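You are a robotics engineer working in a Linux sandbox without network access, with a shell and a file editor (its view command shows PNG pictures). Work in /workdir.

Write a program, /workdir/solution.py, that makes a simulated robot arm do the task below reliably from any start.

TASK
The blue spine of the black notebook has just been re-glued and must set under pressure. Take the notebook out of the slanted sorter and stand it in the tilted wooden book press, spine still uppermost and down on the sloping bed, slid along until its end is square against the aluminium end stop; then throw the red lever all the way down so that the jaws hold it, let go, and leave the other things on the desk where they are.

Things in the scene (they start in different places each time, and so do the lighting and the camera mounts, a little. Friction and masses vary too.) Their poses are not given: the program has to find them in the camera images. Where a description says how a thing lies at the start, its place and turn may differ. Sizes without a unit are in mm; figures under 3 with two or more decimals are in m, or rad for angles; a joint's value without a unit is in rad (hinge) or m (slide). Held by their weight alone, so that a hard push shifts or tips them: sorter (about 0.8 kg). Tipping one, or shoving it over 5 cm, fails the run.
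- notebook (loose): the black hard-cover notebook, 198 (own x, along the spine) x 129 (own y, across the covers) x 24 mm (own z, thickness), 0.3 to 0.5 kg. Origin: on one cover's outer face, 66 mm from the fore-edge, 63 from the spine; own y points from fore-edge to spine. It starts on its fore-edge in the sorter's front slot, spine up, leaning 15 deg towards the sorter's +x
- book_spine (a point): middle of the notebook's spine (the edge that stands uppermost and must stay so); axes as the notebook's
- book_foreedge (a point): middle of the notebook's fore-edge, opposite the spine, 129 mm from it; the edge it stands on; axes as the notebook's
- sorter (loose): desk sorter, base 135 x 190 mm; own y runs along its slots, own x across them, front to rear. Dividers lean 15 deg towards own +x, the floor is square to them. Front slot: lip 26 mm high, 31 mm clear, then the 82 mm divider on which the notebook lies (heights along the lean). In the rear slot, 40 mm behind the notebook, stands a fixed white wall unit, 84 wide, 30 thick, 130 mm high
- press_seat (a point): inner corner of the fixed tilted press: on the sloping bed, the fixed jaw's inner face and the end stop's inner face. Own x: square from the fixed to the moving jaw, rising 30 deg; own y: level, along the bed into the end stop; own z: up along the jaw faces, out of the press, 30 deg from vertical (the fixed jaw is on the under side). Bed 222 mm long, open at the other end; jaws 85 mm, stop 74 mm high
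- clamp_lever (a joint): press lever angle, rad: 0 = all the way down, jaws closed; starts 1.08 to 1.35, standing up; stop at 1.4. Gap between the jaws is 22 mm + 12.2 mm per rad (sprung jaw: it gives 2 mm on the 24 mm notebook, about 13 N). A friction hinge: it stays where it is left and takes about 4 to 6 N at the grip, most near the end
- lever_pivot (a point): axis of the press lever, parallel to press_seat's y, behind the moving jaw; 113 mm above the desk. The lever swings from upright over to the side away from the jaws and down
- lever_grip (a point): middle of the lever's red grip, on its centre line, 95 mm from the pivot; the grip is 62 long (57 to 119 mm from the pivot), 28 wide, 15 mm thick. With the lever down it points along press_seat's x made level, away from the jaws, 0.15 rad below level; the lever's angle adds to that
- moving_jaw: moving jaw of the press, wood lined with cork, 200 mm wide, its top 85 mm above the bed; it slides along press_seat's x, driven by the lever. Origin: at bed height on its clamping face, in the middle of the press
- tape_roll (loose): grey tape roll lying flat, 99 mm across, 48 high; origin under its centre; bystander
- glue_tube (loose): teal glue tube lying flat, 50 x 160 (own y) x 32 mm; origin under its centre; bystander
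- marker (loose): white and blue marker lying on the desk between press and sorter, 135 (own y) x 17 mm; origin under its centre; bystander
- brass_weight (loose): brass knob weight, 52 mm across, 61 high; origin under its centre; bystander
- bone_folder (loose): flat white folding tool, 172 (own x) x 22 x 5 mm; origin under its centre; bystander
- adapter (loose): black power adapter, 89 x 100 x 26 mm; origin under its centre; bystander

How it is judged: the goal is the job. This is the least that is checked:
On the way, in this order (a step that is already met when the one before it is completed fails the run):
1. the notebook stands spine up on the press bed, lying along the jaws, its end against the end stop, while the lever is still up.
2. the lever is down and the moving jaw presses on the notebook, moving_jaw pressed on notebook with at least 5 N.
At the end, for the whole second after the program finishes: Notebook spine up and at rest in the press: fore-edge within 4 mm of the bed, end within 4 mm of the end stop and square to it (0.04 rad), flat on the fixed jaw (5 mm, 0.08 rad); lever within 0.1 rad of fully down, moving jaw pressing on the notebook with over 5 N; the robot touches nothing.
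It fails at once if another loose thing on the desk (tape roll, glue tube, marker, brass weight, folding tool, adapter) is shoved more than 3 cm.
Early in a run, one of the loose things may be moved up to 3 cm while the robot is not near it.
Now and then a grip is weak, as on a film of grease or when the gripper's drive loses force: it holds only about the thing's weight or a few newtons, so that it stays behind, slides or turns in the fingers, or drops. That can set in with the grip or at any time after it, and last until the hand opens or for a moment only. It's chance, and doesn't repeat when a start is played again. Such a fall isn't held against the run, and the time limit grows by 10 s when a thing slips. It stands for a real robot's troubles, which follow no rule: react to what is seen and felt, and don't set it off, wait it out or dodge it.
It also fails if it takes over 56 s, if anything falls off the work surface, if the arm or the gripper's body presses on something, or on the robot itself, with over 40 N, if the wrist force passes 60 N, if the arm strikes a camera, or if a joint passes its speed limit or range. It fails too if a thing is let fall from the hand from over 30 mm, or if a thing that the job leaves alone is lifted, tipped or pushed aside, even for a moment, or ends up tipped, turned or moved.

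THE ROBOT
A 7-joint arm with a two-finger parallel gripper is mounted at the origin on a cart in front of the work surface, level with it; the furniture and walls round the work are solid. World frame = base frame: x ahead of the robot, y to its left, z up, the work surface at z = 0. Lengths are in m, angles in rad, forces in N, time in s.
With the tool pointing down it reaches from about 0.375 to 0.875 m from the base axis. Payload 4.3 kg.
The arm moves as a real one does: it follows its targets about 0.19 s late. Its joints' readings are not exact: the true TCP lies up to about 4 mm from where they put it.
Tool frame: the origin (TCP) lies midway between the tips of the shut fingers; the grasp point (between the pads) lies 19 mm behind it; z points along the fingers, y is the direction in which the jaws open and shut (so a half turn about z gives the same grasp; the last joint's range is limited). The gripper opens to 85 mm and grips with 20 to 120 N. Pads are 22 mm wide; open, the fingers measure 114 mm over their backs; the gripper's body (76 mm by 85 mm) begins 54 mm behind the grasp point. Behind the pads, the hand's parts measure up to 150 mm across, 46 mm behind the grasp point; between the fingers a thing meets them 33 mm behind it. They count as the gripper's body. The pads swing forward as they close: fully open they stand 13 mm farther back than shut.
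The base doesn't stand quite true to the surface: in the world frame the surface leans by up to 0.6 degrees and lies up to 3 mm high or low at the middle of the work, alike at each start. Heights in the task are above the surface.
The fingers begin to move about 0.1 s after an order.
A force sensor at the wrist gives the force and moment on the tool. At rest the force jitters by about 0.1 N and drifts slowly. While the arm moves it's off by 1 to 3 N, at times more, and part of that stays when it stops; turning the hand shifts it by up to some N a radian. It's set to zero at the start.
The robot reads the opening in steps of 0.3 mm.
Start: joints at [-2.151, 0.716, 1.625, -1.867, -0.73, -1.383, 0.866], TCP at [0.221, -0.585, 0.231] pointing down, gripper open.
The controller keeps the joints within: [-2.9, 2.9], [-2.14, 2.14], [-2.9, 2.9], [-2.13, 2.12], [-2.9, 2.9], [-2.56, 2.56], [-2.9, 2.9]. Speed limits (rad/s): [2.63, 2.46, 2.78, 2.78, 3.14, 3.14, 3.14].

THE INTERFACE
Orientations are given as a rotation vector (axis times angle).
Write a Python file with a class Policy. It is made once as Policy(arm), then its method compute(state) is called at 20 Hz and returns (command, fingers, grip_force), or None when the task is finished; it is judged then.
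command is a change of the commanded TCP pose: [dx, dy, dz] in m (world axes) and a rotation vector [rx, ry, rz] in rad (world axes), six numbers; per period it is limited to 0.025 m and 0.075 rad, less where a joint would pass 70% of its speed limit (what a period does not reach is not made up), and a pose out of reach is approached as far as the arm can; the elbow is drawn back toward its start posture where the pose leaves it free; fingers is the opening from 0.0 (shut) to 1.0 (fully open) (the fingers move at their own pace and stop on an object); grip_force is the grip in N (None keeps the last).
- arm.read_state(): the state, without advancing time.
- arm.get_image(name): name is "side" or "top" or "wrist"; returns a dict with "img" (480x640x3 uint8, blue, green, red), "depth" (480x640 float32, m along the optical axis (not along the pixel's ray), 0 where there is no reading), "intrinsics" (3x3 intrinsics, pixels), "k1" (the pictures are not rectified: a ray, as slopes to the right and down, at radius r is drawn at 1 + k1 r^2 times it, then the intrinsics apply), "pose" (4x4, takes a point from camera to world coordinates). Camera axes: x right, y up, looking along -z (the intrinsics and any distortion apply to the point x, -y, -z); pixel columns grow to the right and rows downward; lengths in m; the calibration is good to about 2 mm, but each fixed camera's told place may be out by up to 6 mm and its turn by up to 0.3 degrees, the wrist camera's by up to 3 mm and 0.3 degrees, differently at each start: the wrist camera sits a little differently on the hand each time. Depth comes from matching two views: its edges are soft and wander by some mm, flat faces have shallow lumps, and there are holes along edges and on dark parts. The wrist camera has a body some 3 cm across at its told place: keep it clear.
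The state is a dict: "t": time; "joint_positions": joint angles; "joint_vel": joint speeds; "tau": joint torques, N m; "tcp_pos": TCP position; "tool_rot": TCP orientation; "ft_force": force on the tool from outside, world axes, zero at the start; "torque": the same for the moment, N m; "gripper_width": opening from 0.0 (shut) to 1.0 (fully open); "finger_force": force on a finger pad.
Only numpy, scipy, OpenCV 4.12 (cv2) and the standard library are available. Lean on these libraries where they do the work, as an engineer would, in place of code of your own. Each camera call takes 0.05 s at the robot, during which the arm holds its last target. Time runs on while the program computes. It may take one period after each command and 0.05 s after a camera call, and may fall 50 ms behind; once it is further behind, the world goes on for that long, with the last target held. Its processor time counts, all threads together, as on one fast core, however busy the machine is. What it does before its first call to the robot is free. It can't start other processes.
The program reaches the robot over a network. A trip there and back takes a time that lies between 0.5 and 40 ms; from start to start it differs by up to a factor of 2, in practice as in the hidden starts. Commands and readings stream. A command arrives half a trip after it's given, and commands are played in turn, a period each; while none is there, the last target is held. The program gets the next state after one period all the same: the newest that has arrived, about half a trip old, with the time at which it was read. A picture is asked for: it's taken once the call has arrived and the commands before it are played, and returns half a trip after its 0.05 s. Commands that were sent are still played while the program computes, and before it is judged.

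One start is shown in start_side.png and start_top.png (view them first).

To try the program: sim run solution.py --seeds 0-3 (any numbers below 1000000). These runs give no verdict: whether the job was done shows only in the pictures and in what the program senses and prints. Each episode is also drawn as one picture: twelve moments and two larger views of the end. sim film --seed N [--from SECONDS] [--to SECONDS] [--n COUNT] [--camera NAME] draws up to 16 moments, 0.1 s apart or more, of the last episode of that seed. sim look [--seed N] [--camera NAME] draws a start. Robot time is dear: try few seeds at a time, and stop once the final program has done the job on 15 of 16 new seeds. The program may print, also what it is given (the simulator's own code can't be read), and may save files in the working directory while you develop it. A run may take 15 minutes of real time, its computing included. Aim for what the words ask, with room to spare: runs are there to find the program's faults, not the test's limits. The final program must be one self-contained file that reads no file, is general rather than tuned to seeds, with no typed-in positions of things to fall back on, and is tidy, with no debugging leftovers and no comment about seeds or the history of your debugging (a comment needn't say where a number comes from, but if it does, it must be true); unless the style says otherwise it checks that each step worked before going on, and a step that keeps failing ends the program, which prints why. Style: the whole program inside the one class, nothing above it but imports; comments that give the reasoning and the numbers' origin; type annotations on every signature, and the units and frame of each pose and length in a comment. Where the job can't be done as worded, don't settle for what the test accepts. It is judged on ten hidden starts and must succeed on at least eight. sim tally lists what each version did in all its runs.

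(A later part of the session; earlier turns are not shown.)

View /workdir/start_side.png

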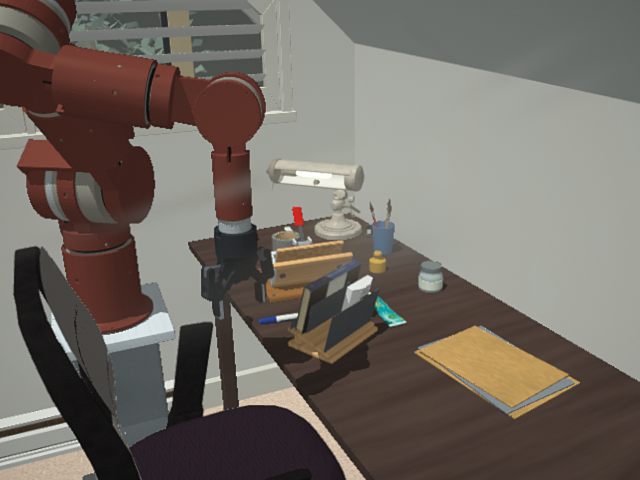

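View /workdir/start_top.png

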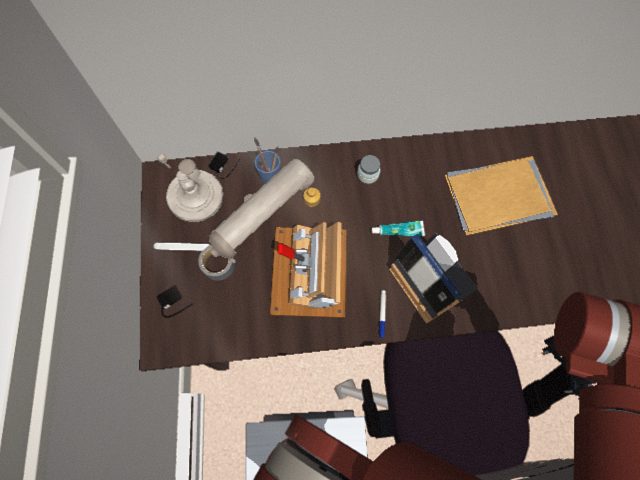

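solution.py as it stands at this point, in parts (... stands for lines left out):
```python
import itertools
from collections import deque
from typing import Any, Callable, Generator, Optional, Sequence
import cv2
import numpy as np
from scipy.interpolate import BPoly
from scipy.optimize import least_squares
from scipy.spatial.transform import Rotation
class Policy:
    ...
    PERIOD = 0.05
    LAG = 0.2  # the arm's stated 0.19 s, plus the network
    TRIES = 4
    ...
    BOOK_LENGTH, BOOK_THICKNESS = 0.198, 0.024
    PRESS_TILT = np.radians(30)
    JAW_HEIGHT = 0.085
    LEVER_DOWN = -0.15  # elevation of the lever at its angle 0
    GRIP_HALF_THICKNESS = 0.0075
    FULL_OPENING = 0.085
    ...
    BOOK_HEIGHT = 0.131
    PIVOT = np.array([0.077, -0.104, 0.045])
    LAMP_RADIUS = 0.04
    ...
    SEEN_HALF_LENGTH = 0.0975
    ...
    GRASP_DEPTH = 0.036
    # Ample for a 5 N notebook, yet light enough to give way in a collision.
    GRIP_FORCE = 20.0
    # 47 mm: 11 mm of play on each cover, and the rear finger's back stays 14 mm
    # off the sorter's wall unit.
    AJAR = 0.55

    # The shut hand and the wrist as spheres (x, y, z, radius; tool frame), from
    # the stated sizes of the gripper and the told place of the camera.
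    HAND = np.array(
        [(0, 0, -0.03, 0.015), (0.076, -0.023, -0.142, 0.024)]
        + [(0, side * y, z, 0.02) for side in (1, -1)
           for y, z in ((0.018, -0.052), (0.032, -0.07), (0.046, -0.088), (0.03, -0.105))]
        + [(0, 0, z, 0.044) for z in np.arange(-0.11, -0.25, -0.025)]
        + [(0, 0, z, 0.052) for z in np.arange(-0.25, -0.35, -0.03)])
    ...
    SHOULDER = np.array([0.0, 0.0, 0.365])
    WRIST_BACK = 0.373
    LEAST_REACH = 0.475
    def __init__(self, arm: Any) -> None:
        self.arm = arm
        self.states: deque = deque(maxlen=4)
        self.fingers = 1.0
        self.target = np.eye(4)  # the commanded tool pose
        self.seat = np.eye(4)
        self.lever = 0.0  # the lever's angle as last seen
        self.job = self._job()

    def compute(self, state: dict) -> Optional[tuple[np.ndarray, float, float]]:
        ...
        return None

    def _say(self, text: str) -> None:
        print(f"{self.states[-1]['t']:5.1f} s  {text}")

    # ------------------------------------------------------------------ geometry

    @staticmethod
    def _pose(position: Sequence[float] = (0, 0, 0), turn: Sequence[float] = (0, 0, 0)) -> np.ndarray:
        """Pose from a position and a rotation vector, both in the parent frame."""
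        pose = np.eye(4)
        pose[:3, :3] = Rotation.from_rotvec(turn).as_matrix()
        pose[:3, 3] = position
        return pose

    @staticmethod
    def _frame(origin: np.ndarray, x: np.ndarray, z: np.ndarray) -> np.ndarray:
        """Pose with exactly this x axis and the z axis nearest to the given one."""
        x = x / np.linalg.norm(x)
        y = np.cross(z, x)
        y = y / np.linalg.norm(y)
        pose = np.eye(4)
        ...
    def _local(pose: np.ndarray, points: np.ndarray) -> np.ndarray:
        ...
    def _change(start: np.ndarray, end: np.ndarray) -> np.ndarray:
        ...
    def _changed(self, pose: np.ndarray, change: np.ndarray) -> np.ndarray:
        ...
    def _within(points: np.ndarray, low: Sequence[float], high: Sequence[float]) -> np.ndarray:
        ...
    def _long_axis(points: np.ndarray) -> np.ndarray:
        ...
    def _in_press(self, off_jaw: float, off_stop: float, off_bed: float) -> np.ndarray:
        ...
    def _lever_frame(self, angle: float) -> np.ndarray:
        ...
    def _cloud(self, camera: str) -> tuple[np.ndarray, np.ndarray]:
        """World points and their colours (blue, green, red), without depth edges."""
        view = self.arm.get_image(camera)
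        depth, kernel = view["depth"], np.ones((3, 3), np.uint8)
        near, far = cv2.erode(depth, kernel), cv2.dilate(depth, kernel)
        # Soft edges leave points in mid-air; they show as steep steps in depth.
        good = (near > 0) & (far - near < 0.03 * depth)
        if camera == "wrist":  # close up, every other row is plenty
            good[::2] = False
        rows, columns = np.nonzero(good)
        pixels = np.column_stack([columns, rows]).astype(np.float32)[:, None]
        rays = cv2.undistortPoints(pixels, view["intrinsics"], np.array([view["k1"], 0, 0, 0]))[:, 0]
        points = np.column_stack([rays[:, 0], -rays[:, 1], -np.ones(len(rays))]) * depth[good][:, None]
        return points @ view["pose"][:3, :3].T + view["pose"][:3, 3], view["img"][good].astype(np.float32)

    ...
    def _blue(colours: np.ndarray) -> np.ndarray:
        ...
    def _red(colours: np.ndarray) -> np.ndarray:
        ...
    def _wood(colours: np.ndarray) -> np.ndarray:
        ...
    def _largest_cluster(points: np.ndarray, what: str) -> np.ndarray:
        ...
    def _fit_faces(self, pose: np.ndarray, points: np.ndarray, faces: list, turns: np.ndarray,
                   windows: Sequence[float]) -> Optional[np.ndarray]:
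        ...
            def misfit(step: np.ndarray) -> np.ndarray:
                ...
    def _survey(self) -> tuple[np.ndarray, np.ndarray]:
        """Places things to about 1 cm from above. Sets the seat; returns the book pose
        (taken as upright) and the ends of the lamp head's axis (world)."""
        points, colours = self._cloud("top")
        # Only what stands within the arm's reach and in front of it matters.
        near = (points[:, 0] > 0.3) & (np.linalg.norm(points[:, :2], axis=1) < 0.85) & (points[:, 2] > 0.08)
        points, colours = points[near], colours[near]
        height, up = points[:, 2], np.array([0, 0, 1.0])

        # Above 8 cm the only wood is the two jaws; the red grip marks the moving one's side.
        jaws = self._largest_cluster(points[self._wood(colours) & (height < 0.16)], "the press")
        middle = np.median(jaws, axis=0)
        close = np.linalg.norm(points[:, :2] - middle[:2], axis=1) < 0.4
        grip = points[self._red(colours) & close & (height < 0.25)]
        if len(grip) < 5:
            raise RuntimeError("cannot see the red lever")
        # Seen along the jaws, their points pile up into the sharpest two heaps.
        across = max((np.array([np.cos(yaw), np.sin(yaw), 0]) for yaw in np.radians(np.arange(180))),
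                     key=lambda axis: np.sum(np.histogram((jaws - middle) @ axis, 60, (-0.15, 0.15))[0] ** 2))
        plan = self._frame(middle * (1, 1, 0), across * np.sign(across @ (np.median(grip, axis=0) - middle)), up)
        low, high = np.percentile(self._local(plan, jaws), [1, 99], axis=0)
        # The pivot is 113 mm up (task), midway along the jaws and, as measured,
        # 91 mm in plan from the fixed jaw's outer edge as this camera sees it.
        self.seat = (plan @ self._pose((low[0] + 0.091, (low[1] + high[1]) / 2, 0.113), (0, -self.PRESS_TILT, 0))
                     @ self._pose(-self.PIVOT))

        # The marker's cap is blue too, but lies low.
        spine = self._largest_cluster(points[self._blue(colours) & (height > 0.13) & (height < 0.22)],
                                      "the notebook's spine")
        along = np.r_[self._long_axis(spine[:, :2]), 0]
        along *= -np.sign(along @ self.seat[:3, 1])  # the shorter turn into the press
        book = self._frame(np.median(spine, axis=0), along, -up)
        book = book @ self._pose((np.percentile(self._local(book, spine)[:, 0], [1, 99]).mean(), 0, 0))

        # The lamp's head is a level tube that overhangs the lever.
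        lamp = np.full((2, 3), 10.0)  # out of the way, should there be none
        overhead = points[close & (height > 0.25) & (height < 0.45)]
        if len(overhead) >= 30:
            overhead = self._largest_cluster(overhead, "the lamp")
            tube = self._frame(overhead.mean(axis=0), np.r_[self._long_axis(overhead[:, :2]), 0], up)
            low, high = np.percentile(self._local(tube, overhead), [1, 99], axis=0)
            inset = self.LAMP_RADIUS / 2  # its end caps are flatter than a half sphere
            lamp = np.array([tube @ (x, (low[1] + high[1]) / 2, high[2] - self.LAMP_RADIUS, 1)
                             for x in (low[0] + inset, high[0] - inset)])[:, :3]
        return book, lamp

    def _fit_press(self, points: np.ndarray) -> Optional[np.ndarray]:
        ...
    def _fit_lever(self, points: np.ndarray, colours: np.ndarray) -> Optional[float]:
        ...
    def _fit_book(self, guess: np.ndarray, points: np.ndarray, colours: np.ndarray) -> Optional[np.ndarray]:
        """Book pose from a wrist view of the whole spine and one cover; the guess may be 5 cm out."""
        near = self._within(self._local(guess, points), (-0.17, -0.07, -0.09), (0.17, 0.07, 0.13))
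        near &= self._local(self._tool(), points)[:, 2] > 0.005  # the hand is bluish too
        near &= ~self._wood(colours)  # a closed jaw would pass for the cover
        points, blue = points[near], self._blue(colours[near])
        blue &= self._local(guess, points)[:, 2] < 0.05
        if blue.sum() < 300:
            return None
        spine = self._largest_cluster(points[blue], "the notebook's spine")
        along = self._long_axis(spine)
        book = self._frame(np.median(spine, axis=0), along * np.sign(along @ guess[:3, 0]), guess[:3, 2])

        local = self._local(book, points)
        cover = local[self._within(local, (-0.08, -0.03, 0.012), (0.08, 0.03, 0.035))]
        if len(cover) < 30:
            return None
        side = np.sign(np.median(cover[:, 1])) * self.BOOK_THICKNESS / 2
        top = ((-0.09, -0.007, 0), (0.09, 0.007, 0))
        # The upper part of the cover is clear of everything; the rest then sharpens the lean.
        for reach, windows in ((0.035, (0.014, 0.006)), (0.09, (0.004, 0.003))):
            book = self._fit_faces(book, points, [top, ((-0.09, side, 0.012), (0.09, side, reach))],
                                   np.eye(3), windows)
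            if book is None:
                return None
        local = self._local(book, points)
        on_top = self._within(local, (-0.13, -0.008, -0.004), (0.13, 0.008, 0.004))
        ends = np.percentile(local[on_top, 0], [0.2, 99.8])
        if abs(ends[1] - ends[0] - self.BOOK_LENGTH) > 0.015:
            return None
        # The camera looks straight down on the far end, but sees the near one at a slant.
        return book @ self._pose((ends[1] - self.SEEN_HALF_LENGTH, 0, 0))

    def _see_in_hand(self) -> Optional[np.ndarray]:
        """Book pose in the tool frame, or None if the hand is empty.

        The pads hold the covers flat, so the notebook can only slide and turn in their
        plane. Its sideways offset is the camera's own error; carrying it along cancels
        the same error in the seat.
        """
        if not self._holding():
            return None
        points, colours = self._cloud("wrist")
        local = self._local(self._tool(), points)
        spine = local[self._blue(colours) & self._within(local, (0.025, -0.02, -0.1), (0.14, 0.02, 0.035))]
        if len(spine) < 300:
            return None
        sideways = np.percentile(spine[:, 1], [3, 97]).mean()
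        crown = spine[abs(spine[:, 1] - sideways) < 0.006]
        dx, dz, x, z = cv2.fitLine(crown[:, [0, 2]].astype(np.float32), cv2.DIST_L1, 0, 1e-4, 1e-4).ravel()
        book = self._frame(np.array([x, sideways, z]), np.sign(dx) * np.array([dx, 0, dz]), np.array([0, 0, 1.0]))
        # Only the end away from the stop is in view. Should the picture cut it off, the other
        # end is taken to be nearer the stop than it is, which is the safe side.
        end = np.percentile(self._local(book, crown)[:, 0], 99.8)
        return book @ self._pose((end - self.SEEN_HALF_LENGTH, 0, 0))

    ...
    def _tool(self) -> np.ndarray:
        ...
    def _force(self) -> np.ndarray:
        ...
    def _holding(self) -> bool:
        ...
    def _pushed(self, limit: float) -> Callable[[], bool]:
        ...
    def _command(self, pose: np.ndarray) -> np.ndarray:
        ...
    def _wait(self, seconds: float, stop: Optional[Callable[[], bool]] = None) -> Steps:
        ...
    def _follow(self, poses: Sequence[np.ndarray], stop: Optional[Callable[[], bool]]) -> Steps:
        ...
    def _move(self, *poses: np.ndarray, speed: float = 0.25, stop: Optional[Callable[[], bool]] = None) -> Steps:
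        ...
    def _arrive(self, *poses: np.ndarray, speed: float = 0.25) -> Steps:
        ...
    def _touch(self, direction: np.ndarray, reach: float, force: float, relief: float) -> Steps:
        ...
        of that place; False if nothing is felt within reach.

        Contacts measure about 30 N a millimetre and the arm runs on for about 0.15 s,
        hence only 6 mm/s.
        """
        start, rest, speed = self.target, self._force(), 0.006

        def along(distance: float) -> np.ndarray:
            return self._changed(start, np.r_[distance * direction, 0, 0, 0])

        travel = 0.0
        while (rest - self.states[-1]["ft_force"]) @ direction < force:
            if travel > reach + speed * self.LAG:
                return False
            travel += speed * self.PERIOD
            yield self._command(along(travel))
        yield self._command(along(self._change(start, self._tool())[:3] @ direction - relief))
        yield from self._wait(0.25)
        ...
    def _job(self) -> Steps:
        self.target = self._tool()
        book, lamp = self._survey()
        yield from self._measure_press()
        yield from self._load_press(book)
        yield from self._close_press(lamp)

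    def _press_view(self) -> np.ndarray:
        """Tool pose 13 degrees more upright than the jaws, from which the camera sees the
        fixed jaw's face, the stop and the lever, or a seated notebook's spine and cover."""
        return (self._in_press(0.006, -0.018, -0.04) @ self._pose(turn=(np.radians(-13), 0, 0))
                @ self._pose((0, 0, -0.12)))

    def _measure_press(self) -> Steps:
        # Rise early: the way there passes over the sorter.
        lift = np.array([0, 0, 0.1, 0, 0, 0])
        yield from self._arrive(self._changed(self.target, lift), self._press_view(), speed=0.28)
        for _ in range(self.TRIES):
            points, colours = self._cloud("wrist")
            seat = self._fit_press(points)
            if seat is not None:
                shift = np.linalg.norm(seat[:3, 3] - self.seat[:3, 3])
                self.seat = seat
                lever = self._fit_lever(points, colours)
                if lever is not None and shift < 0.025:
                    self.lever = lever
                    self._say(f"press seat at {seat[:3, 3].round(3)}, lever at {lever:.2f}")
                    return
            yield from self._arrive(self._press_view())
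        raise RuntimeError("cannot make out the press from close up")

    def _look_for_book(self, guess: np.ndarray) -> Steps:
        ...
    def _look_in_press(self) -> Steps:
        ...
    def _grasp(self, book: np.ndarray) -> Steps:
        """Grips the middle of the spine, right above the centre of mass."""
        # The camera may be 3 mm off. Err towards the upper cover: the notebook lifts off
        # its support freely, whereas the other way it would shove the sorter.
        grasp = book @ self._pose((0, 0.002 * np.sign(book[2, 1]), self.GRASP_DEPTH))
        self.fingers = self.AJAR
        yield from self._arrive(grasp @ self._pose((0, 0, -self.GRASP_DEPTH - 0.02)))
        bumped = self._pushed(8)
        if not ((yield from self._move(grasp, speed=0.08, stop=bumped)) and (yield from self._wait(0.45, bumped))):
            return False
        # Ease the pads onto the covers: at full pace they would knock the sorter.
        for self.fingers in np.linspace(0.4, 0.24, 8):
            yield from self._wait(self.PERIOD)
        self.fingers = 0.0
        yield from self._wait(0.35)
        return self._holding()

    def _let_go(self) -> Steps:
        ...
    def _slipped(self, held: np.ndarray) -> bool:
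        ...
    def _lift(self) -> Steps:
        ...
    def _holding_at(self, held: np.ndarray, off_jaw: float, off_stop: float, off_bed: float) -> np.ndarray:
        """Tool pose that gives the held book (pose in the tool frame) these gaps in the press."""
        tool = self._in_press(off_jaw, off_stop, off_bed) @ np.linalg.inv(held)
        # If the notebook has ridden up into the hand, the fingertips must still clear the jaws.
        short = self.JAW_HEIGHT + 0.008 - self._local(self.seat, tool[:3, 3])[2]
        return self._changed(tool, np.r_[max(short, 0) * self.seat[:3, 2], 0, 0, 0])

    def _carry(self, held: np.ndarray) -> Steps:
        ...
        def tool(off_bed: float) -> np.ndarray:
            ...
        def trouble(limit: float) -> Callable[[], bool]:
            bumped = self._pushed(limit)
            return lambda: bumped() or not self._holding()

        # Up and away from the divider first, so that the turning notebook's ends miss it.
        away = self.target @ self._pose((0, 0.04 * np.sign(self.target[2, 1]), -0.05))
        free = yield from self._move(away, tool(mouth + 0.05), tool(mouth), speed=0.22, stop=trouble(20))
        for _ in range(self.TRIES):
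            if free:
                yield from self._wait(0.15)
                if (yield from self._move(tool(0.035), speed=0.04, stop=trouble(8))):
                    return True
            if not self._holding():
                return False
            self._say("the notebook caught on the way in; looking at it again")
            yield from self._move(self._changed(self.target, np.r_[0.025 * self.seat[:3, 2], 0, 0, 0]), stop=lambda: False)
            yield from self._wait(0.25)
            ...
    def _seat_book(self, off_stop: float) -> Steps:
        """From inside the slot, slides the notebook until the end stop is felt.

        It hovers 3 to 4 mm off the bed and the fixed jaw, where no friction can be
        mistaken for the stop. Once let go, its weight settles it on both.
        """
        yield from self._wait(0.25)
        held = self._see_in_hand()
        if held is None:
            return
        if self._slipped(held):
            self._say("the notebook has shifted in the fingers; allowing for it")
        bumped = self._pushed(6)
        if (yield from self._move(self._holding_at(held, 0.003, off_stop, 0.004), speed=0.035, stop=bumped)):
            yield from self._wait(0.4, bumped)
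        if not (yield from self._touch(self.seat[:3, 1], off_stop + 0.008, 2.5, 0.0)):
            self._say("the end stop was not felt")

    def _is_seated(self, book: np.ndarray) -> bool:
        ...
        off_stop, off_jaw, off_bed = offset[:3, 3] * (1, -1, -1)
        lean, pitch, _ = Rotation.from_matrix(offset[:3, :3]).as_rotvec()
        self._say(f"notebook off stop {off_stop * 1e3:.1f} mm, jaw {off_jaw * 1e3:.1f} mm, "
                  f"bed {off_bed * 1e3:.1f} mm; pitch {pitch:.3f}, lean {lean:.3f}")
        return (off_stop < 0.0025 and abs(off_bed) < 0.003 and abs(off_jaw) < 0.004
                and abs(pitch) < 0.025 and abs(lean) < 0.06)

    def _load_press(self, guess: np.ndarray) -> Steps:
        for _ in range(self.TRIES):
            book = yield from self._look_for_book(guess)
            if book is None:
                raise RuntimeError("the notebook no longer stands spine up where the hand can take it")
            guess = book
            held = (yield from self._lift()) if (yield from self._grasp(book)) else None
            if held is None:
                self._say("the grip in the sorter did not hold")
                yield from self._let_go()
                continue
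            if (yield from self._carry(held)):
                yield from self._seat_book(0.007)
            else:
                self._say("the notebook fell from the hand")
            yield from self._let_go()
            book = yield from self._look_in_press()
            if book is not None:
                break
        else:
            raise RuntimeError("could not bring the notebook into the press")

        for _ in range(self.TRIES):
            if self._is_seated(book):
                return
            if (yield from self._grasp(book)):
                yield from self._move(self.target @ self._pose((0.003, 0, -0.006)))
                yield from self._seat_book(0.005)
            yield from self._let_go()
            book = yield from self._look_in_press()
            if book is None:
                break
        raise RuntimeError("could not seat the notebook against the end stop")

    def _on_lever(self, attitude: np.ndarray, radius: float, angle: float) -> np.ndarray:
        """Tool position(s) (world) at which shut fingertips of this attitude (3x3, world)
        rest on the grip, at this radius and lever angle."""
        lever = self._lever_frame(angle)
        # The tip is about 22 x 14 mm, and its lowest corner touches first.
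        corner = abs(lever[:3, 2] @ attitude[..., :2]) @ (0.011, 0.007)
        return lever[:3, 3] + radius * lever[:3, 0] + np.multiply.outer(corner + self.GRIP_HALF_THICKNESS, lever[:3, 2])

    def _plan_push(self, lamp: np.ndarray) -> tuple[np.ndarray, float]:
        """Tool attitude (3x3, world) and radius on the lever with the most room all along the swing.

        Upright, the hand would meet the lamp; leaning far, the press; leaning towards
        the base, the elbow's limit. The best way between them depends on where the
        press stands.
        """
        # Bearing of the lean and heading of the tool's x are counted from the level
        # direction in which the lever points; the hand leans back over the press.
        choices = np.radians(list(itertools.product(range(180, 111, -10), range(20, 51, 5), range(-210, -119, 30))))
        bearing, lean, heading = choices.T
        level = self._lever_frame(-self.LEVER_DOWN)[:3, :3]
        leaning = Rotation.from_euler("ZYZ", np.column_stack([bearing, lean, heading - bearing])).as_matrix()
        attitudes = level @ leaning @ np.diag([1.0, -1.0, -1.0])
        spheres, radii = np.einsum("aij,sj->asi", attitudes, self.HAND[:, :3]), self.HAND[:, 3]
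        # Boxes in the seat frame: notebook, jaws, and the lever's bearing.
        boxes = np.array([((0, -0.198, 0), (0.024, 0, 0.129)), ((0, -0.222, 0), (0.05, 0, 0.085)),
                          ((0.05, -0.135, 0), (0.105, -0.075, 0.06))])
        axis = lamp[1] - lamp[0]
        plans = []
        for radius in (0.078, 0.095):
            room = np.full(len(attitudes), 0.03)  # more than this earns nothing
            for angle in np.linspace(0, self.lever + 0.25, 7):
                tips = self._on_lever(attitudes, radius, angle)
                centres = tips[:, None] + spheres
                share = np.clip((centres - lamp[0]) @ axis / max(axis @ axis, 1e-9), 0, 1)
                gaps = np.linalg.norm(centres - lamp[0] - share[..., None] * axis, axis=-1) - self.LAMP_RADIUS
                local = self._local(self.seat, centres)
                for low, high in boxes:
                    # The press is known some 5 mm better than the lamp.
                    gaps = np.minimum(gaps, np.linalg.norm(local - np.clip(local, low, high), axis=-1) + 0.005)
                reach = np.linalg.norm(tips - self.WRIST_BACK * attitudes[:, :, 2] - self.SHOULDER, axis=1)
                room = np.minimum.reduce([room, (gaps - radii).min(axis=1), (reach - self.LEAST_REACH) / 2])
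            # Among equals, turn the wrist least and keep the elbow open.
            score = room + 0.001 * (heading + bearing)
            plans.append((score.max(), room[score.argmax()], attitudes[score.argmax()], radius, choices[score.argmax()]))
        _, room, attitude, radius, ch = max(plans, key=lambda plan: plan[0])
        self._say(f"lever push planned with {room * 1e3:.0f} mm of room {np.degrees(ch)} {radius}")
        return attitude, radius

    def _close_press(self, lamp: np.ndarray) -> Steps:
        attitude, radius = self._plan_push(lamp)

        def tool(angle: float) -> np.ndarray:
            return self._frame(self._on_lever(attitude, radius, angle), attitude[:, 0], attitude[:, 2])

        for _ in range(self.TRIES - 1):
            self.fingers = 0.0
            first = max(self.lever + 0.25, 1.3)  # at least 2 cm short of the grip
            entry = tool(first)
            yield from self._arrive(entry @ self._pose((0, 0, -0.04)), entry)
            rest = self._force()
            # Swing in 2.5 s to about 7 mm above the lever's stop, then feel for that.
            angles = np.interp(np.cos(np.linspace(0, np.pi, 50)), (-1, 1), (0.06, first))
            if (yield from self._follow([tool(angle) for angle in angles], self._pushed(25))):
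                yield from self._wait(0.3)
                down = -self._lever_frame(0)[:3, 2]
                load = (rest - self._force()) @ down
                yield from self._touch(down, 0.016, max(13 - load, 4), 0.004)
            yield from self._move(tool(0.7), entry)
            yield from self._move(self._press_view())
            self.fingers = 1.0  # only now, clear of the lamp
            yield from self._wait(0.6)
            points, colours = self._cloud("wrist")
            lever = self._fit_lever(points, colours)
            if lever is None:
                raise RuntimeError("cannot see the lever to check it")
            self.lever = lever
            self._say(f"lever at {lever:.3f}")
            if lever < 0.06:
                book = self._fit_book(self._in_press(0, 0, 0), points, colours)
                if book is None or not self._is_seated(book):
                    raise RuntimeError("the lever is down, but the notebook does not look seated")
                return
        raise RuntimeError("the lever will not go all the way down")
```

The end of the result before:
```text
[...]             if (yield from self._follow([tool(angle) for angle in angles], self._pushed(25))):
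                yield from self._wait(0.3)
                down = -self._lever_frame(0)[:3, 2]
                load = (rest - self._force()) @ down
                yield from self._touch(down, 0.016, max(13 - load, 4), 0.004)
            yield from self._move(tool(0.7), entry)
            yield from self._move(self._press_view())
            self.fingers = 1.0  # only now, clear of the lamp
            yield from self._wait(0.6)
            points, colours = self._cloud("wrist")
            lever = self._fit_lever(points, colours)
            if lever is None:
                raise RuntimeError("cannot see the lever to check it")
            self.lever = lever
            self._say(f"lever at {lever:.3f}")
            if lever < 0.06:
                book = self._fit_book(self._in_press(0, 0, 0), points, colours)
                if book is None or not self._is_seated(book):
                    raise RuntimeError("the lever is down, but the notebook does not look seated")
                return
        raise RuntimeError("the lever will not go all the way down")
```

```bash
cd /workdir; python3 - <<'E'
s=open('solution.py').read()
def rep(a,b,n=1):
    global s
    assert s.count(a)==n,(a,s.count(a))
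    s=s.replace(a,b)
rep('''        self.seat = np.eye(4)
''','''        self.mount = np.eye(4)  # the tool's pose in the wrist camera's frame
        self.pictured = np.eye(4)  # the tool's pose at the last wrist picture
        self.seat = np.eye(4)
''')
rep('''        if camera == "wrist":  # close up, every other row is plenty
            good[::2] = False
''','''        if camera == "wrist":
            self.pictured = view["pose"] @ self.mount  # the last state is older than the picture
            good[::2] = False  # close up, every other row is plenty
''')
rep("self._local(self._tool(), points)","self._local(self.pictured, points)",2)
rep('''        self.target = self._tool()
        book, lamp''','''        self.target = self._tool()
        self.mount = np.linalg.inv(self.arm.get_image("wrist")["pose"]) @ self.target  # exact while at rest
        book, lamp''')
rep('''        for self.fingers in np.linspace(0.4, 0.24, 8):
''','''        for opening in np.linspace(0.4, 0.24, 8):
            self.fingers = float(opening)
''')
rep('''            yield from self._move(self._changed(self.target, np.r_[0.025 * self.seat[:3, 2], 0, 0, 0]), stop=lambda: False)
''','''            # Backing out sheds the contact force, which is no bump.
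            yield from self._move(self._shifted(self.target, 0.025 * self.seat[:3, 2]), stop=lambda: False)
''')
rep('''    @staticmethod
    def _within(''','''    def _shifted(self, pose: np.ndarray, shift: Sequence[float]) -> np.ndarray:
        """The pose moved by a world vector."""
        return self._pose(shift) @ pose

    @staticmethod
    def _within(''')
rep("self._changed(tool, np.r_[max(short, 0) * self.seat[:3, 2], 0, 0, 0])","self._shifted(tool, max(short, 0) * self.seat[:3, 2])")
rep('''        def along(distance: float) -> np.ndarray:
            return self._changed(start, np.r_[distance * direction, 0, 0, 0])

''','')
rep('''            yield self._command(along(travel))
        yield self._command(along(self._change(start, self._tool())[:3] @ direction - relief))
''','''            yield self._command(self._shifted(start, travel * direction))
        met = self._change(start, self._tool())[:3] @ direction
        yield self._command(self._shifted(start, (met - relief) * direction))
''')
rep('''        lift = np.array([0, 0, 0.1, 0, 0, 0])
        yield from self._arrive(self._changed(self.target, lift), self._press_view(), speed=0.28)
''','''        yield from self._arrive(self._shifted(self.target, (0, 0, 0.1)), self._press_view(), speed=0.28)
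''')
rep("    def _measure_press(self) -> Steps:\n",'''    def _measure_press(self) -> Steps:
        """Sharpens the seat pose and reads the lever's angle with the wrist camera."""
''')
rep('''            plans.append((score.max(), room[score.argmax()], attitudes[score.argmax()], radius, choices[score.argmax()]))
        _, room, attitude, radius, ch = max(plans, key=lambda plan: plan[0])
        self._say(f"lever push planned with {room * 1e3:.0f} mm of room {np.degrees(ch)} {radius}")
''','''            plans.append((score.max(), attitudes[score.argmax()], radius))
        _, attitude, radius = max(plans, key=lambda plan: plan[0])
''')
rep('''        return lever[:3, 3] + radius * lever[:3, 0] + np.multiply.outer(corner + self.GRIP_HALF_THICKNESS, lever[:3, 2])
''','''        above = np.multiply.outer(corner + self.GRIP_HALF_THICKNESS, lever[:3, 2])
        return lever[:3, 3] + radius * lever[:3, 0] + above
''')
rep('''        """Tool attitude (3x3, world) and radius on the lever with the most room all along the swing.
''','''        """Tool attitude (3x3, world) and radius on the lever with the most room all along the
        swing, given the ends of the lamp head's axis (world).
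''')
rep("        for radius in (0.078, 0.095):\n","        for radius in (0.078, 0.095):  # both keep the whole tip on the 57 to 119 mm grip\n")
rep("    def _close_press(self, lamp: np.ndarray) -> Steps:\n",'''    def _close_press(self, lamp: np.ndarray) -> Steps:
        """Pushes the lever down along its arc with shut fingertips, then looks at the result."""
''')
rep('''                yield from self._touch(down, 0.016,''','''                # The hinge takes up to about 8 N at this radius; 13 N in all is its stop.
                yield from self._touch(down, 0.016,''')
a=s.index("    def _load_press(");b=s.index("    def _on_lever(")
s=s[:a]+'''    def _load_press(self, guess: np.ndarray) -> Steps:
        """Brings the notebook from about this book pose into the press; returns its pose there."""
        for _ in range(self.TRIES):
            guess = yield from self._look_for_book(guess)
            if guess is None:
                raise RuntimeError("the notebook stands neither in the sorter nor in the press")
            held = (yield from self._lift()) if (yield from self._grasp(guess)) else None
            if held is None:
                self._say("the grip in the sorter did not hold")
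                yield from self._let_go()
                continue
            if (yield from self._carry(held)):
                yield from self._seat_book(0.007)
            else:
                self._say("the notebook fell from the hand")
            yield from self._let_go()
            book = yield from self._look_in_press()
            if book is not None:
                return book
        raise RuntimeError("could not bring the notebook into the press")

    def _make_seated(self, book: np.ndarray) -> Steps:
        """Takes the notebook up again from this book pose in the press until it is seen seated."""
        tries = self.TRIES
        while not self._is_seated(book):
            tries -= 1
            if tries == 0:
                raise RuntimeError("could not seat the notebook against the end stop")
            if (yield from self._grasp(book)):
                yield from self._move(self.target @ self._pose((0.003, 0, -0.006)))  # off stop and bed
                yield from self._seat_book(0.005)
            yield from self._let_go()
            book = yield from self._look_in_press()
            if book is None:
                raise RuntimeError("lost sight of the notebook in the press")

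'''+s[b:]
rep("        yield from self._load_press(book)\n","        book = yield from self._load_press(book)\n        yield from self._make_seated(book)\n")
rep('''    # The shut hand and the wrist as spheres (x, y, z, radius; tool frame), from
    # the stated sizes of the gripper and the told place of the camera.''','''    # The shut hand and the wrist as spheres (x, y, z, radius; tool frame), estimated
    # from the gripper's stated sizes, its linkage and the told place of the camera.''')
rep("axis=1) < 0.85)","axis=1) < 0.875)")
rep('''        """Grips the middle of the spine, right above the centre of mass."""''','''        """Grips the middle of the spine at this book pose, right above the centre of mass;
        False if the way is blocked or the fingers close on something else."""''')
rep('''        """From inside the slot, slides the notebook until the end stop is felt.
''','''        """Lowers the notebook in the slot, off_stop short of the end stop, and slides it until that is felt.
''')
open('solution.py','w').write(s)
E
awk 'length>120' solution.py; sed -n '1,/def _job/p' solution.py; sim run solution.py --seeds 100-103 | grep -v printed
```

```text
import itertools
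from collections import deque
from typing import Any, Callable, Generator, Optional, Sequence

import cv2
import numpy as np
from scipy.interpolate import BPoly
from scipy.optimize import least_squares
from scipy.spatial.transform import Rotation


class Policy:
    """Moves the notebook from the sorter into the press and throws the lever.

    Lengths are in m, angles in rad, forces in N, times in s. A pose is a 4x4
    matrix from the named frame to the world unless a comment says otherwise.
      tool: origin at the TCP, z along the fingers, wrist camera on the +x side.
      seat: the task's press_seat (x to the moving jaw, y into the stop, z up).
      book: origin in the middle of the spine, x along it and away from the end
            that goes to the stop, z down to the fore-edge. These are the axes
            of a tool that grips it squarely.

    The job is a generator that yields one command per control period, so each
    step reads from top to bottom. A step that cannot be mended raises
    RuntimeError, which ends the program with its reason.
    """

    Steps = Generator[np.ndarray, None, Any]

    PERIOD = 0.05
    LAG = 0.2  # the arm's stated 0.19 s, plus the network
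    TRIES = 4

    # From the task.
    BOOK_LENGTH, BOOK_THICKNESS = 0.198, 0.024
    PRESS_TILT = np.radians(30)
    JAW_HEIGHT = 0.085
    LEVER_DOWN = -0.15  # elevation of the lever at its angle 0
    GRIP_HALF_THICKNESS = 0.0075
    FULL_OPENING = 0.085

    # Measured in wrist-camera clouds: a seated spine's height above the bed (129 mm
    # by the task), the lever's pivot in the seat frame, and the radius of the desk
    # lamp's tubular head, rounded up.
    BOOK_HEIGHT = 0.131
    PIVOT = np.array([0.077, -0.104, 0.045])
    LAMP_RADIUS = 0.04
    # Also measured, on notebooks felt to touch the stop: with the depth edges trimmed,
    # the spine seems to end this far from its middle.
    SEEN_HALF_LENGTH = 0.0975

    # The notebook stands 44 mm above the jaws. Fingertips 36 mm below the spine
    # put nearly all of the pads on the covers and still clear the jaws.
    GRASP_DEPTH = 0.036
    # Ample for a 5 N notebook, yet light enough to give way in a collision.
    GRIP_FORCE = 20.0
    # 47 mm: 11 mm of play on each cover, and the rear finger's back stays 14 mm
    # off the sorter's wall unit.
    AJAR = 0.55

    # The shut hand and the wrist as spheres (x, y, z, radius; tool frame), estimated
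    # from the gripper's stated sizes, its linkage and the told place of the camera.
    HAND = np.array(
        [(0, 0, -0.03, 0.015), (0.076, -0.023, -0.142, 0.024)]
        + [(0, side * y, z, 0.02) for side in (1, -1)
           for y, z in ((0.018, -0.052), (0.032, -0.07), (0.046, -0.088), (0.03, -0.105))]
        + [(0, 0, z, 0.044) for z in np.arange(-0.11, -0.25, -0.025)]
        + [(0, 0, z, 0.052) for z in np.arange(-0.25, -0.35, -0.03)])
    # From a fit of the joint readings to the TCP readings: the shoulder (world),
    # the wrist's distance behind the TCP, and about the least distance between
    # the two that the elbow's range allows.
    SHOULDER = np.array([0.0, 0.0, 0.365])
    WRIST_BACK = 0.373
    LEAST_REACH = 0.475

    def __init__(self, arm: Any) -> None:
        self.arm = arm
        self.states: deque = deque(maxlen=4)
        self.fingers = 1.0
        self.target = np.eye(4)  # the commanded tool pose
        self.mount = np.eye(4)  # the tool's pose in the wrist camera's frame
        self.pictured = np.eye(4)  # the tool's pose at the last wrist picture
        self.seat = np.eye(4)
        self.lever = 0.0  # the lever's angle as last seen
        self.job = self._job()

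    def compute(self, state: dict) -> Optional[tuple[np.ndarray, float, float]]:
        self.states.append(state)
        try:
            return next(self.job), self.fingers, self.GRIP_FORCE
        except StopIteration:
            self._say("done")
        except RuntimeError as reason:
            self._say(f"stopped: {reason}")
        return None

    def _say(self, text: str) -> None:
        print(f"{self.states[-1]['t']:5.1f} s  {text}")

    # ------------------------------------------------------------------ geometry

    @staticmethod
    def _pose(position: Sequence[float] = (0, 0, 0), turn: Sequence[float] = (0, 0, 0)) -> np.ndarray:
        """Pose from a position and a rotation vector, both in the parent frame."""
        pose = np.eye(4)
        pose[:3, :3] = Rotation.from_rotvec(turn).as_matrix()
        pose[:3, 3] = position
        return pose

    @staticmethod
    def _frame(origin: np.ndarray, x: np.ndarray, z: np.ndarray) -> np.ndarray:
        """Pose with exactly this x axis and the z axis nearest to the given one."""
        x = x / np.linalg.norm(x)
        y = np.cross(z, x)
        y = y / np.linalg.norm(y)
        pose = np.eye(4)
        pose[:3] = np.column_stack([x, y, np.cross(x, y), origin])
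        return pose

    @staticmethod
    def _local(pose: np.ndarray, points: np.ndarray) -> np.ndarray:
        """World points in the frame of the pose."""
        return (points - pose[:3, 3]) @ pose[:3, :3]

    @staticmethod
    def _change(start: np.ndarray, end: np.ndarray) -> np.ndarray:
        """Shift and rotation vector (world axes) that lead from one pose to another."""
        turn = Rotation.from_matrix(end[:3, :3] @ start[:3, :3].T).as_rotvec()
        return np.r_[end[:3, 3] - start[:3, 3], turn]

    def _changed(self, pose: np.ndarray, change: np.ndarray) -> np.ndarray:
        """The inverse of _change."""
        result = self._pose(turn=change[3:]) @ pose
        result[:3, 3] = pose[:3, 3] + change[:3]
        return result

    def _shifted(self, pose: np.ndarray, shift: Sequence[float]) -> np.ndarray:
        """The pose moved by a world vector."""
        return self._pose(shift) @ pose

    @staticmethod
    def _within(points: np.ndarray, low: Sequence[float], high: Sequence[float]) -> np.ndarray:
        return np.all((points > low) & (points < high), axis=-1)

    @staticmethod
    def _long_axis(points: np.ndarray) -> np.ndarray:
        return np.linalg.eigh(np.cov(points.T))[1][:, -1]

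    def _in_press(self, off_jaw: float, off_stop: float, off_bed: float) -> np.ndarray:
        """Book pose square to the press, with these gaps to its three faces."""
        middle = np.array([off_jaw + self.BOOK_THICKNESS / 2, -off_stop - self.BOOK_LENGTH / 2,
                           off_bed + self.BOOK_HEIGHT])
        return self.seat @ self._frame(middle, np.array([0, -1.0, 0]), np.array([0, 0, -1.0]))

    def _lever_frame(self, angle: float) -> np.ndarray:
        """Pose on the pivot: x along the lever at this angle, z out of its upper face."""
        pivot = self.seat @ self._pose(self.PIVOT)
        return pivot @ self._pose(turn=(0, self.PRESS_TILT - self.LEVER_DOWN - angle, 0))

    # ---------------------------------------------------------------- perception

    def _cloud(self, camera: str) -> tuple[np.ndarray, np.ndarray]:
        """World points and their colours (blue, green, red), without depth edges."""
        view = self.arm.get_image(camera)
        depth, kernel = view["depth"], np.ones((3, 3), np.uint8)
        near, far = cv2.erode(depth, kernel), cv2.dilate(depth, kernel)
        # Soft edges leave points in mid-air; they show as steep steps in depth.
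        good = (near > 0) & (far - near < 0.03 * depth)
        if camera == "wrist":
            self.pictured = view["pose"] @ self.mount  # the last state is older than the picture
            good[::2] = False  # close up, every other row is plenty
        rows, columns = np.nonzero(good)
        pixels = np.column_stack([columns, rows]).astype(np.float32)[:, None]
        rays = cv2.undistortPoints(pixels, view["intrinsics"], np.array([view["k1"], 0, 0, 0]))[:, 0]
        points = np.column_stack([rays[:, 0], -rays[:, 1], -np.ones(len(rays))]) * depth[good][:, None]
        return points @ view["pose"][:3, :3].T + view["pose"][:3, 3], view["img"][good].astype(np.float32)

    # Colours are told by the ratios of the channels, which shade hardly changes.
    @staticmethod
    def _blue(colours: np.ndarray) -> np.ndarray:
        return colours[:, 0] > 1.15 * colours[:, 2] + 4

    @staticmethod
    def _red(colours: np.ndarray) -> np.ndarray:
        return colours[:, 2] > 3 * colours[:, :2].max(axis=1) + 20

    @staticmethod
    def _wood(colours: np.ndarray) -> np.ndarray:
        blue, green, red = colours.T
        return (red > 1.45 * blue) & (green > 0.6 * red) & (red > 70)

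    @staticmethod
    def _largest_cluster(points: np.ndarray, what: str) -> np.ndarray:
        """The biggest group of world points in plan, bridging gaps of about 3 cm."""
        if len(points) < 30:
            raise RuntimeError(f"cannot see {what}")
        cells = ((points[:, :2] - points[:, :2].min(axis=0)) / 0.01).astype(int)
        grid = np.zeros(cells.max(axis=0) + 1, np.uint8)
        grid[tuple(cells.T)] = 1
        labels = cv2.connectedComponents(cv2.dilate(grid, np.ones((3, 3), np.uint8)))[1][tuple(cells.T)]
        return points[labels == np.bincount(labels).argmax()]

    def _fit_faces(self, pose: np.ndarray, points: np.ndarray, faces: list, turns: np.ndarray,
                   windows: Sequence[float]) -> Optional[np.ndarray]:
        """Moves a pose so that its flat faces lie on the world points; None if one is unseen.

        A face is two corners in the pose's frame that agree in one coordinate. Each
        round takes the points within a narrower window of it. The pose may turn about
        the rows of turns (world axes).
        """
        for window in windows:
            local, chosen = self._local(pose, points), []
            for low, high in np.array(faces):
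                axis = int(np.argmin(high - low))
                margin = window * np.eye(3)[axis]
                near = points[self._within(local, low - margin, high + margin)]
                if len(near) < 15:
                    return None
                chosen.append((near[::len(near) // 300 + 1], axis, low[axis]))

            def misfit(step: np.ndarray) -> np.ndarray:
                moved = self._changed(pose, np.r_[step[:3], step[3:] @ turns])
                gaps = [self._local(moved, near)[:, axis] - level for near, axis, level in chosen]
                # The weak pull on the step pins any direction that no face fixes.
                return np.concatenate(gaps + [0.05 * step])

            step = least_squares(misfit, np.zeros(3 + len(turns)), loss="soft_l1", f_scale=window / 5,
                                 ftol=1e-3, gtol=None).x
            pose = self._changed(pose, np.r_[step[:3], step[3:] @ turns])
        return pose

    def _survey(self) -> tuple[np.ndarray, np.ndarray]:
        """Places things to about 1 cm from above. Sets the seat; returns the book pose
        (taken as upright) and the ends of the lamp head's axis (world)."""
        points, colours = self._cloud("top")
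        # Only what stands within the arm's reach and in front of it matters.
        near = (points[:, 0] > 0.3) & (np.linalg.norm(points[:, :2], axis=1) < 0.875) & (points[:, 2] > 0.08)
        points, colours = points[near], colours[near]
        height, up = points[:, 2], np.array([0, 0, 1.0])

        # Above 8 cm the only wood is the two jaws; the red grip marks the moving one's side.
        jaws = self._largest_cluster(points[self._wood(colours) & (height < 0.16)], "the press")
        middle = np.median(jaws, axis=0)
        close = np.linalg.norm(points[:, :2] - middle[:2], axis=1) < 0.4
        grip = points[self._red(colours) & close & (height < 0.25)]
        if len(grip) < 5:
            raise RuntimeError("cannot see the red lever")
        # Seen along the jaws, their points pile up into the sharpest two heaps.
        across = max((np.array([np.cos(yaw), np.sin(yaw), 0]) for yaw in np.radians(np.arange(180))),
                     key=lambda axis: np.sum(np.histogram((jaws - middle) @ axis, 60, (-0.15, 0.15))[0] ** 2))
        plan = self._frame(middle * (1, 1, 0), across * np.sign(across @ (np.median(grip, axis=0) - middle)), up)
        low, high = np.percentile(self._local(plan, jaws), [1, 99], axis=0)
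        # The pivot is 113 mm up (task), midway along the jaws and, as measured,
        # 91 mm in plan from the fixed jaw's outer edge as this camera sees it.
        self.seat = (plan @ self._pose((low[0] + 0.091, (low[1] + high[1]) / 2, 0.113), (0, -self.PRESS_TILT, 0))
                     @ self._pose(-self.PIVOT))

        # The marker's cap is blue too, but lies low.
        spine = self._largest_cluster(points[self._blue(colours) & (height > 0.13) & (height < 0.22)],
                                      "the notebook's spine")
        along = np.r_[self._long_axis(spine[:, :2]), 0]
        along *= -np.sign(along @ self.seat[:3, 1])  # the shorter turn into the press
        book = self._frame(np.median(spine, axis=0), along, -up)
        book = book @ self._pose((np.percentile(self._local(book, spine)[:, 0], [1, 99]).mean(), 0, 0))

        # The lamp's head is a level tube that overhangs the lever.
        lamp = np.full((2, 3), 10.0)  # out of the way, should there be none
        overhead = points[close & (height > 0.25) & (height < 0.45)]
        if len(overhead) >= 30:
            overhead = self._largest_cluster(overhead, "the lamp")
            tube = self._frame(overhead.mean(axis=0), np.r_[self._long_axis(overhead[:, :2]), 0], up)
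            low, high = np.percentile(self._local(tube, overhead), [1, 99], axis=0)
            inset = self.LAMP_RADIUS / 2  # its end caps are flatter than a half sphere
            lamp = np.array([tube @ (x, (low[1] + high[1]) / 2, high[2] - self.LAMP_RADIUS, 1)
                             for x in (low[0] + inset, high[0] - inset)])[:, :3]
        return book, lamp

    def _fit_press(self, points: np.ndarray) -> Optional[np.ndarray]:
        """Seat pose from a wrist view into the empty press."""
        faces = [((0, -0.19, 0.03), (0, -0.03, 0.07)),  # fixed jaw
                 ((0.004, 0, 0.03), (0.03, 0, 0.065)),  # end stop
                 ((0.004, -0.175, 0), (0.078, -0.035, 0))]  # bed, between the guide rods
        return self._fit_faces(self.seat, points, faces, np.array([[0, 0, 1.0]]), (0.022, 0.012, 0.005, 0.003))

    def _fit_lever(self, points: np.ndarray, colours: np.ndarray) -> Optional[float]:
        """The lever's angle from the upper face of its red grip."""
        x, y, z = self._local(self._lever_frame(0), points[self._red(colours)]).T
        radius = np.hypot(x, z)
        face = (abs(y) < 0.009) & (radius > 0.07) & (radius < 0.11)
        if face.sum() < 20:
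            return None
        return float(np.median(np.arctan2(z, x)[face] - np.arcsin(self.GRIP_HALF_THICKNESS / radius[face])))

    def _fit_book(self, guess: np.ndarray, points: np.ndarray, colours: np.ndarray) -> Optional[np.ndarray]:
        """Book pose from a wrist view of the whole spine and one cover; the guess may be 5 cm out."""
        near = self._within(self._local(guess, points), (-0.17, -0.07, -0.09), (0.17, 0.07, 0.13))
        near &= self._local(self.pictured, points)[:, 2] > 0.005  # the hand is bluish too
        near &= ~self._wood(colours)  # a closed jaw would pass for the cover
        points, blue = points[near], self._blue(colours[near])
        blue &= self._local(guess, points)[:, 2] < 0.05
        if blue.sum() < 300:
            return None
        spine = self._largest_cluster(points[blue], "the notebook's spine")
        along = self._long_axis(spine)
        book = self._frame(np.median(spine, axis=0), along * np.sign(along @ guess[:3, 0]), guess[:3, 2])

        local = self._local(book, points)
        cover = local[self._within(local, (-0.08, -0.03, 0.012), (0.08, 0.03, 0.035))]
        if len(cover) < 30:
            return None
        side = np.sign(np.median(cover[:, 1])) * self.BOOK_THICKNESS / 2
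        top = ((-0.09, -0.007, 0), (0.09, 0.007, 0))
        # The upper part of the cover is clear of everything; the rest then sharpens the lean.
        for reach, windows in ((0.035, (0.014, 0.006)), (0.09, (0.004, 0.003))):
            book = self._fit_faces(book, points, [top, ((-0.09, side, 0.012), (0.09, side, reach))],
                                   np.eye(3), windows)
            if book is None:
                return None
        local = self._local(book, points)
        on_top = self._within(local, (-0.13, -0.008, -0.004), (0.13, 0.008, 0.004))
        ends = np.percentile(local[on_top, 0], [0.2, 99.8])
        if abs(ends[1] - ends[0] - self.BOOK_LENGTH) > 0.015:
            return None
        # The camera looks straight down on the far end, but sees the near one at a slant.
        return book @ self._pose((ends[1] - self.SEEN_HALF_LENGTH, 0, 0))

    def _see_in_hand(self) -> Optional[np.ndarray]:
        """Book pose in the tool frame, or None if the hand is empty.

        The pads hold the covers flat, so the notebook can only slide and turn in their
        plane. Its sideways offset is the camera's own error; carrying it along cancels
        the same error in the seat.
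        """
        if not self._holding():
            return None
        points, colours = self._cloud("wrist")
        local = self._local(self.pictured, points)
        spine = local[self._blue(colours) & self._within(local, (0.025, -0.02, -0.1), (0.14, 0.02, 0.035))]
        if len(spine) < 300:
            return None
        sideways = np.percentile(spine[:, 1], [3, 97]).mean()
        crown = spine[abs(spine[:, 1] - sideways) < 0.006]
        dx, dz, x, z = cv2.fitLine(crown[:, [0, 2]].astype(np.float32), cv2.DIST_L1, 0, 1e-4, 1e-4).ravel()
        book = self._frame(np.array([x, sideways, z]), np.sign(dx) * np.array([dx, 0, dz]), np.array([0, 0, 1.0]))
        # Only the end away from the stop is in view. Should the picture cut it off, the other
        # end is taken to be nearer the stop than it is, which is the safe side.
        end = np.percentile(self._local(book, crown)[:, 0], 99.8)
        return book @ self._pose((end - self.SEEN_HALF_LENGTH, 0, 0))

    # -------------------------------------------------------------------- motion

    def _tool(self) -> np.ndarray:
        return self._pose(self.states[-1]["tcp_pos"], self.states[-1]["tool_rot"])

    def _force(self) -> np.ndarray:
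        """Wrist force (world axes), averaged over the last few periods."""
        return np.mean([state["ft_force"] for state in self.states], axis=0)

    def _holding(self) -> bool:
        return abs(self.states[-1]["gripper_width"] * self.FULL_OPENING - self.BOOK_THICKNESS) < 0.008

    def _pushed(self, limit: float) -> Callable[[], bool]:
        """A test for the force straying this far from its present value, which drifts."""
        rest = self._force()
        return lambda: np.linalg.norm(self.states[-1]["ft_force"] - rest) > limit

    def _command(self, pose: np.ndarray) -> np.ndarray:
        change = self._change(self.target, pose)
        change /= max(1, np.linalg.norm(change[:3]) / 0.025, np.linalg.norm(change[3:]) / 0.075)
        self.target = self._changed(self.target, change)
        return change

    def _wait(self, seconds: float, stop: Optional[Callable[[], bool]] = None) -> Steps:
        """Holds the target; False as soon as stop is true."""
        for _ in range(round(seconds / self.PERIOD)):
            if stop and stop():
                return False
            yield np.zeros(6)
        return True

    def _follow(self, poses: Sequence[np.ndarray], stop: Optional[Callable[[], bool]]) -> Steps:
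        """Plays one tool pose a period; False if stop cut it short."""
        for pose in poses:
            if stop and stop():
                # The target runs ahead of the arm: fetch it back, or the push would go on.
                here = self._tool()
                for _ in range(3):
                    yield self._command(here)
                return False
            yield self._command(pose)
        return True

    def _move(self, *poses: np.ndarray, speed: float = 0.25, stop: Optional[Callable[[], bool]] = None) -> Steps:
        """Goes to the last tool pose on a Bezier curve that the others shape.

        speed is the mean; the minimum-jerk timing keeps the springy arm from ringing.
        Without another stop test, a bump of 25 N ends the program.
        """
        start = self.target
        controls = np.array([self._change(start, pose) for pose in (start, *poses)])
        curve = BPoly(controls[:, None], [0, 1])
        length = np.linalg.norm(np.diff(curve(np.linspace(0, 1, 9))[:, :3], axis=0), axis=1).sum()
        seconds = max(length / speed, np.linalg.norm(controls[-1, 3:]) / 0.75, 3 * np.sqrt(length), 0.3)
        time = np.linspace(0, 1, int(seconds / self.PERIOD) + 2)[1:]
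        path = (self._changed(start, change) for change in curve(time ** 3 * (10 - 15 * time + 6 * time ** 2)))
        arrived = yield from self._follow(path, stop or self._pushed(25))
        if not arrived and stop is None:
            raise RuntimeError("the hand ran into something")
        return arrived

    def _arrive(self, *poses: np.ndarray, speed: float = 0.25) -> Steps:
        """Moves through free space and comes to rest, making up what the speed limits dropped."""
        for _ in range(3):
            yield from self._move(*poses, speed=speed)
            yield from self._wait(0.45)
            miss = self._change(self._tool(), poses[-1])
            if np.linalg.norm(miss[:3]) < 0.005 and np.linalg.norm(miss[3:]) < 0.02:
                return
            yield from self._wait(0.3)
            self.target, poses = self._tool(), poses[-1:]
        raise RuntimeError("a pose is out of reach")

    def _touch(self, direction: np.ndarray, reach: float, force: float, relief: float) -> Steps:
        """Creeps along a world direction until it meets this force, then rests relief short
        of that place; False if nothing is felt within reach.

        Contacts measure about 30 N a millimetre and the arm runs on for about 0.15 s,
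        hence only 6 mm/s.
        """
        start, rest, speed = self.target, self._force(), 0.006

        travel = 0.0
        while (rest - self.states[-1]["ft_force"]) @ direction < force:
            if travel > reach + speed * self.LAG:
                return False
            travel += speed * self.PERIOD
            yield self._command(self._shifted(start, travel * direction))
        met = self._change(start, self._tool())[:3] @ direction
        yield self._command(self._shifted(start, (met - relief) * direction))
        yield from self._wait(0.25)
        return True

    # --------------------------------------------------------------------- steps

    def _job(self) -> Steps:
seed 100: ran (32.8 s, 0.14 s of it while the program computed)
  peaks (forces smoothed over 0.04 s; joint_speed as a share of its limit): {'wrist_N': 25.86, 'joint_speed': 0.44}
      3.1 s  press seat at [ 0.457 -0.006  0.033], lever at 1.11
     19.3 s  notebook off stop -0.9 mm, jaw 0.1 mm, bed 0.2 mm; pitch -0.003, lean -0.004
     31.4 s  lever at 0.003
     31.4 s  notebook off stop -0.3 mm, jaw 0.2 mm, bed 0.1 mm; pitch -0.004, lean -0.005
     31.4 s  done
seed 101: ran (31.57 s, 0.11 s of it while the program computed)
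  peaks (forces smoothed over 0.04 s; joint_speed as a share of its limit): {'wrist_N': 24.25, 'joint_speed': 0.42}
      3.0 s  press seat at [ 0.483 -0.054  0.034], lever at 1.20
     19.3 s  notebook off stop -1.8 mm, jaw -0.1 mm, bed 0.0 mm; pitch -0.002, lean -0.004
     30.2 s  lever at -0.001
     30.2 s  notebook off stop -2.0 mm, jaw -0.2 mm, bed -0.0 mm; pitch -0.001, lean 0.003
     30.2 s  done
seed 102: ran (30.91 s)
  peaks (forces smoothed over 0.04 s; joint_speed as a share of its limit): {'wrist_N': 33.43, 'joint_speed': 0.44}
      2.9 s  press seat at [ 0.429 -0.025  0.03 ], lever at 1.28
     19.3 s  notebook off stop -0.4 mm, jaw 0.3 mm, bed 0.2 mm; pitch -0.000, lean -0.005
     29.5 s  lever at -0.004
     29.5 s  notebook off stop -0.2 mm, jaw 0.4 mm, bed 0.3 mm; pitch -0.003, lean -0.007
     29.5 s  done
seed 103: ran (36.78 s, 0.17 s of it while the program computed)
  peaks (forces smoothed over 0.04 s; joint_speed as a share of its limit): {'wrist_N': 26.53, 'joint_speed': 0.46}
      3.0 s  press seat at [ 0.485 -0.119  0.034], lever at 1.28
      9.5 s  the grip in the sorter did not hold
     25.6 s  notebook off stop -1.8 mm, jaw -0.2 mm, bed -0.4 mm; pitch -0.006, lean -0.008
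     35.4 s  lever at -0.007
     35.4 s  notebook off stop -1.3 mm, jaw -0.4 mm, bed -0.4 mm; pitch -0.005, lean -0.001
     35.4 s  done
seed 100 drawn, picture: /workdir/pics/film_42_100.png
seed 101 drawn, picture: /workdir/pics/film_42_101.png
seed 102 drawn, picture: /workdir/pics/film_42_102.png
seed 103 drawn, picture: /workdir/pics/film_42_103.png
4 run
```

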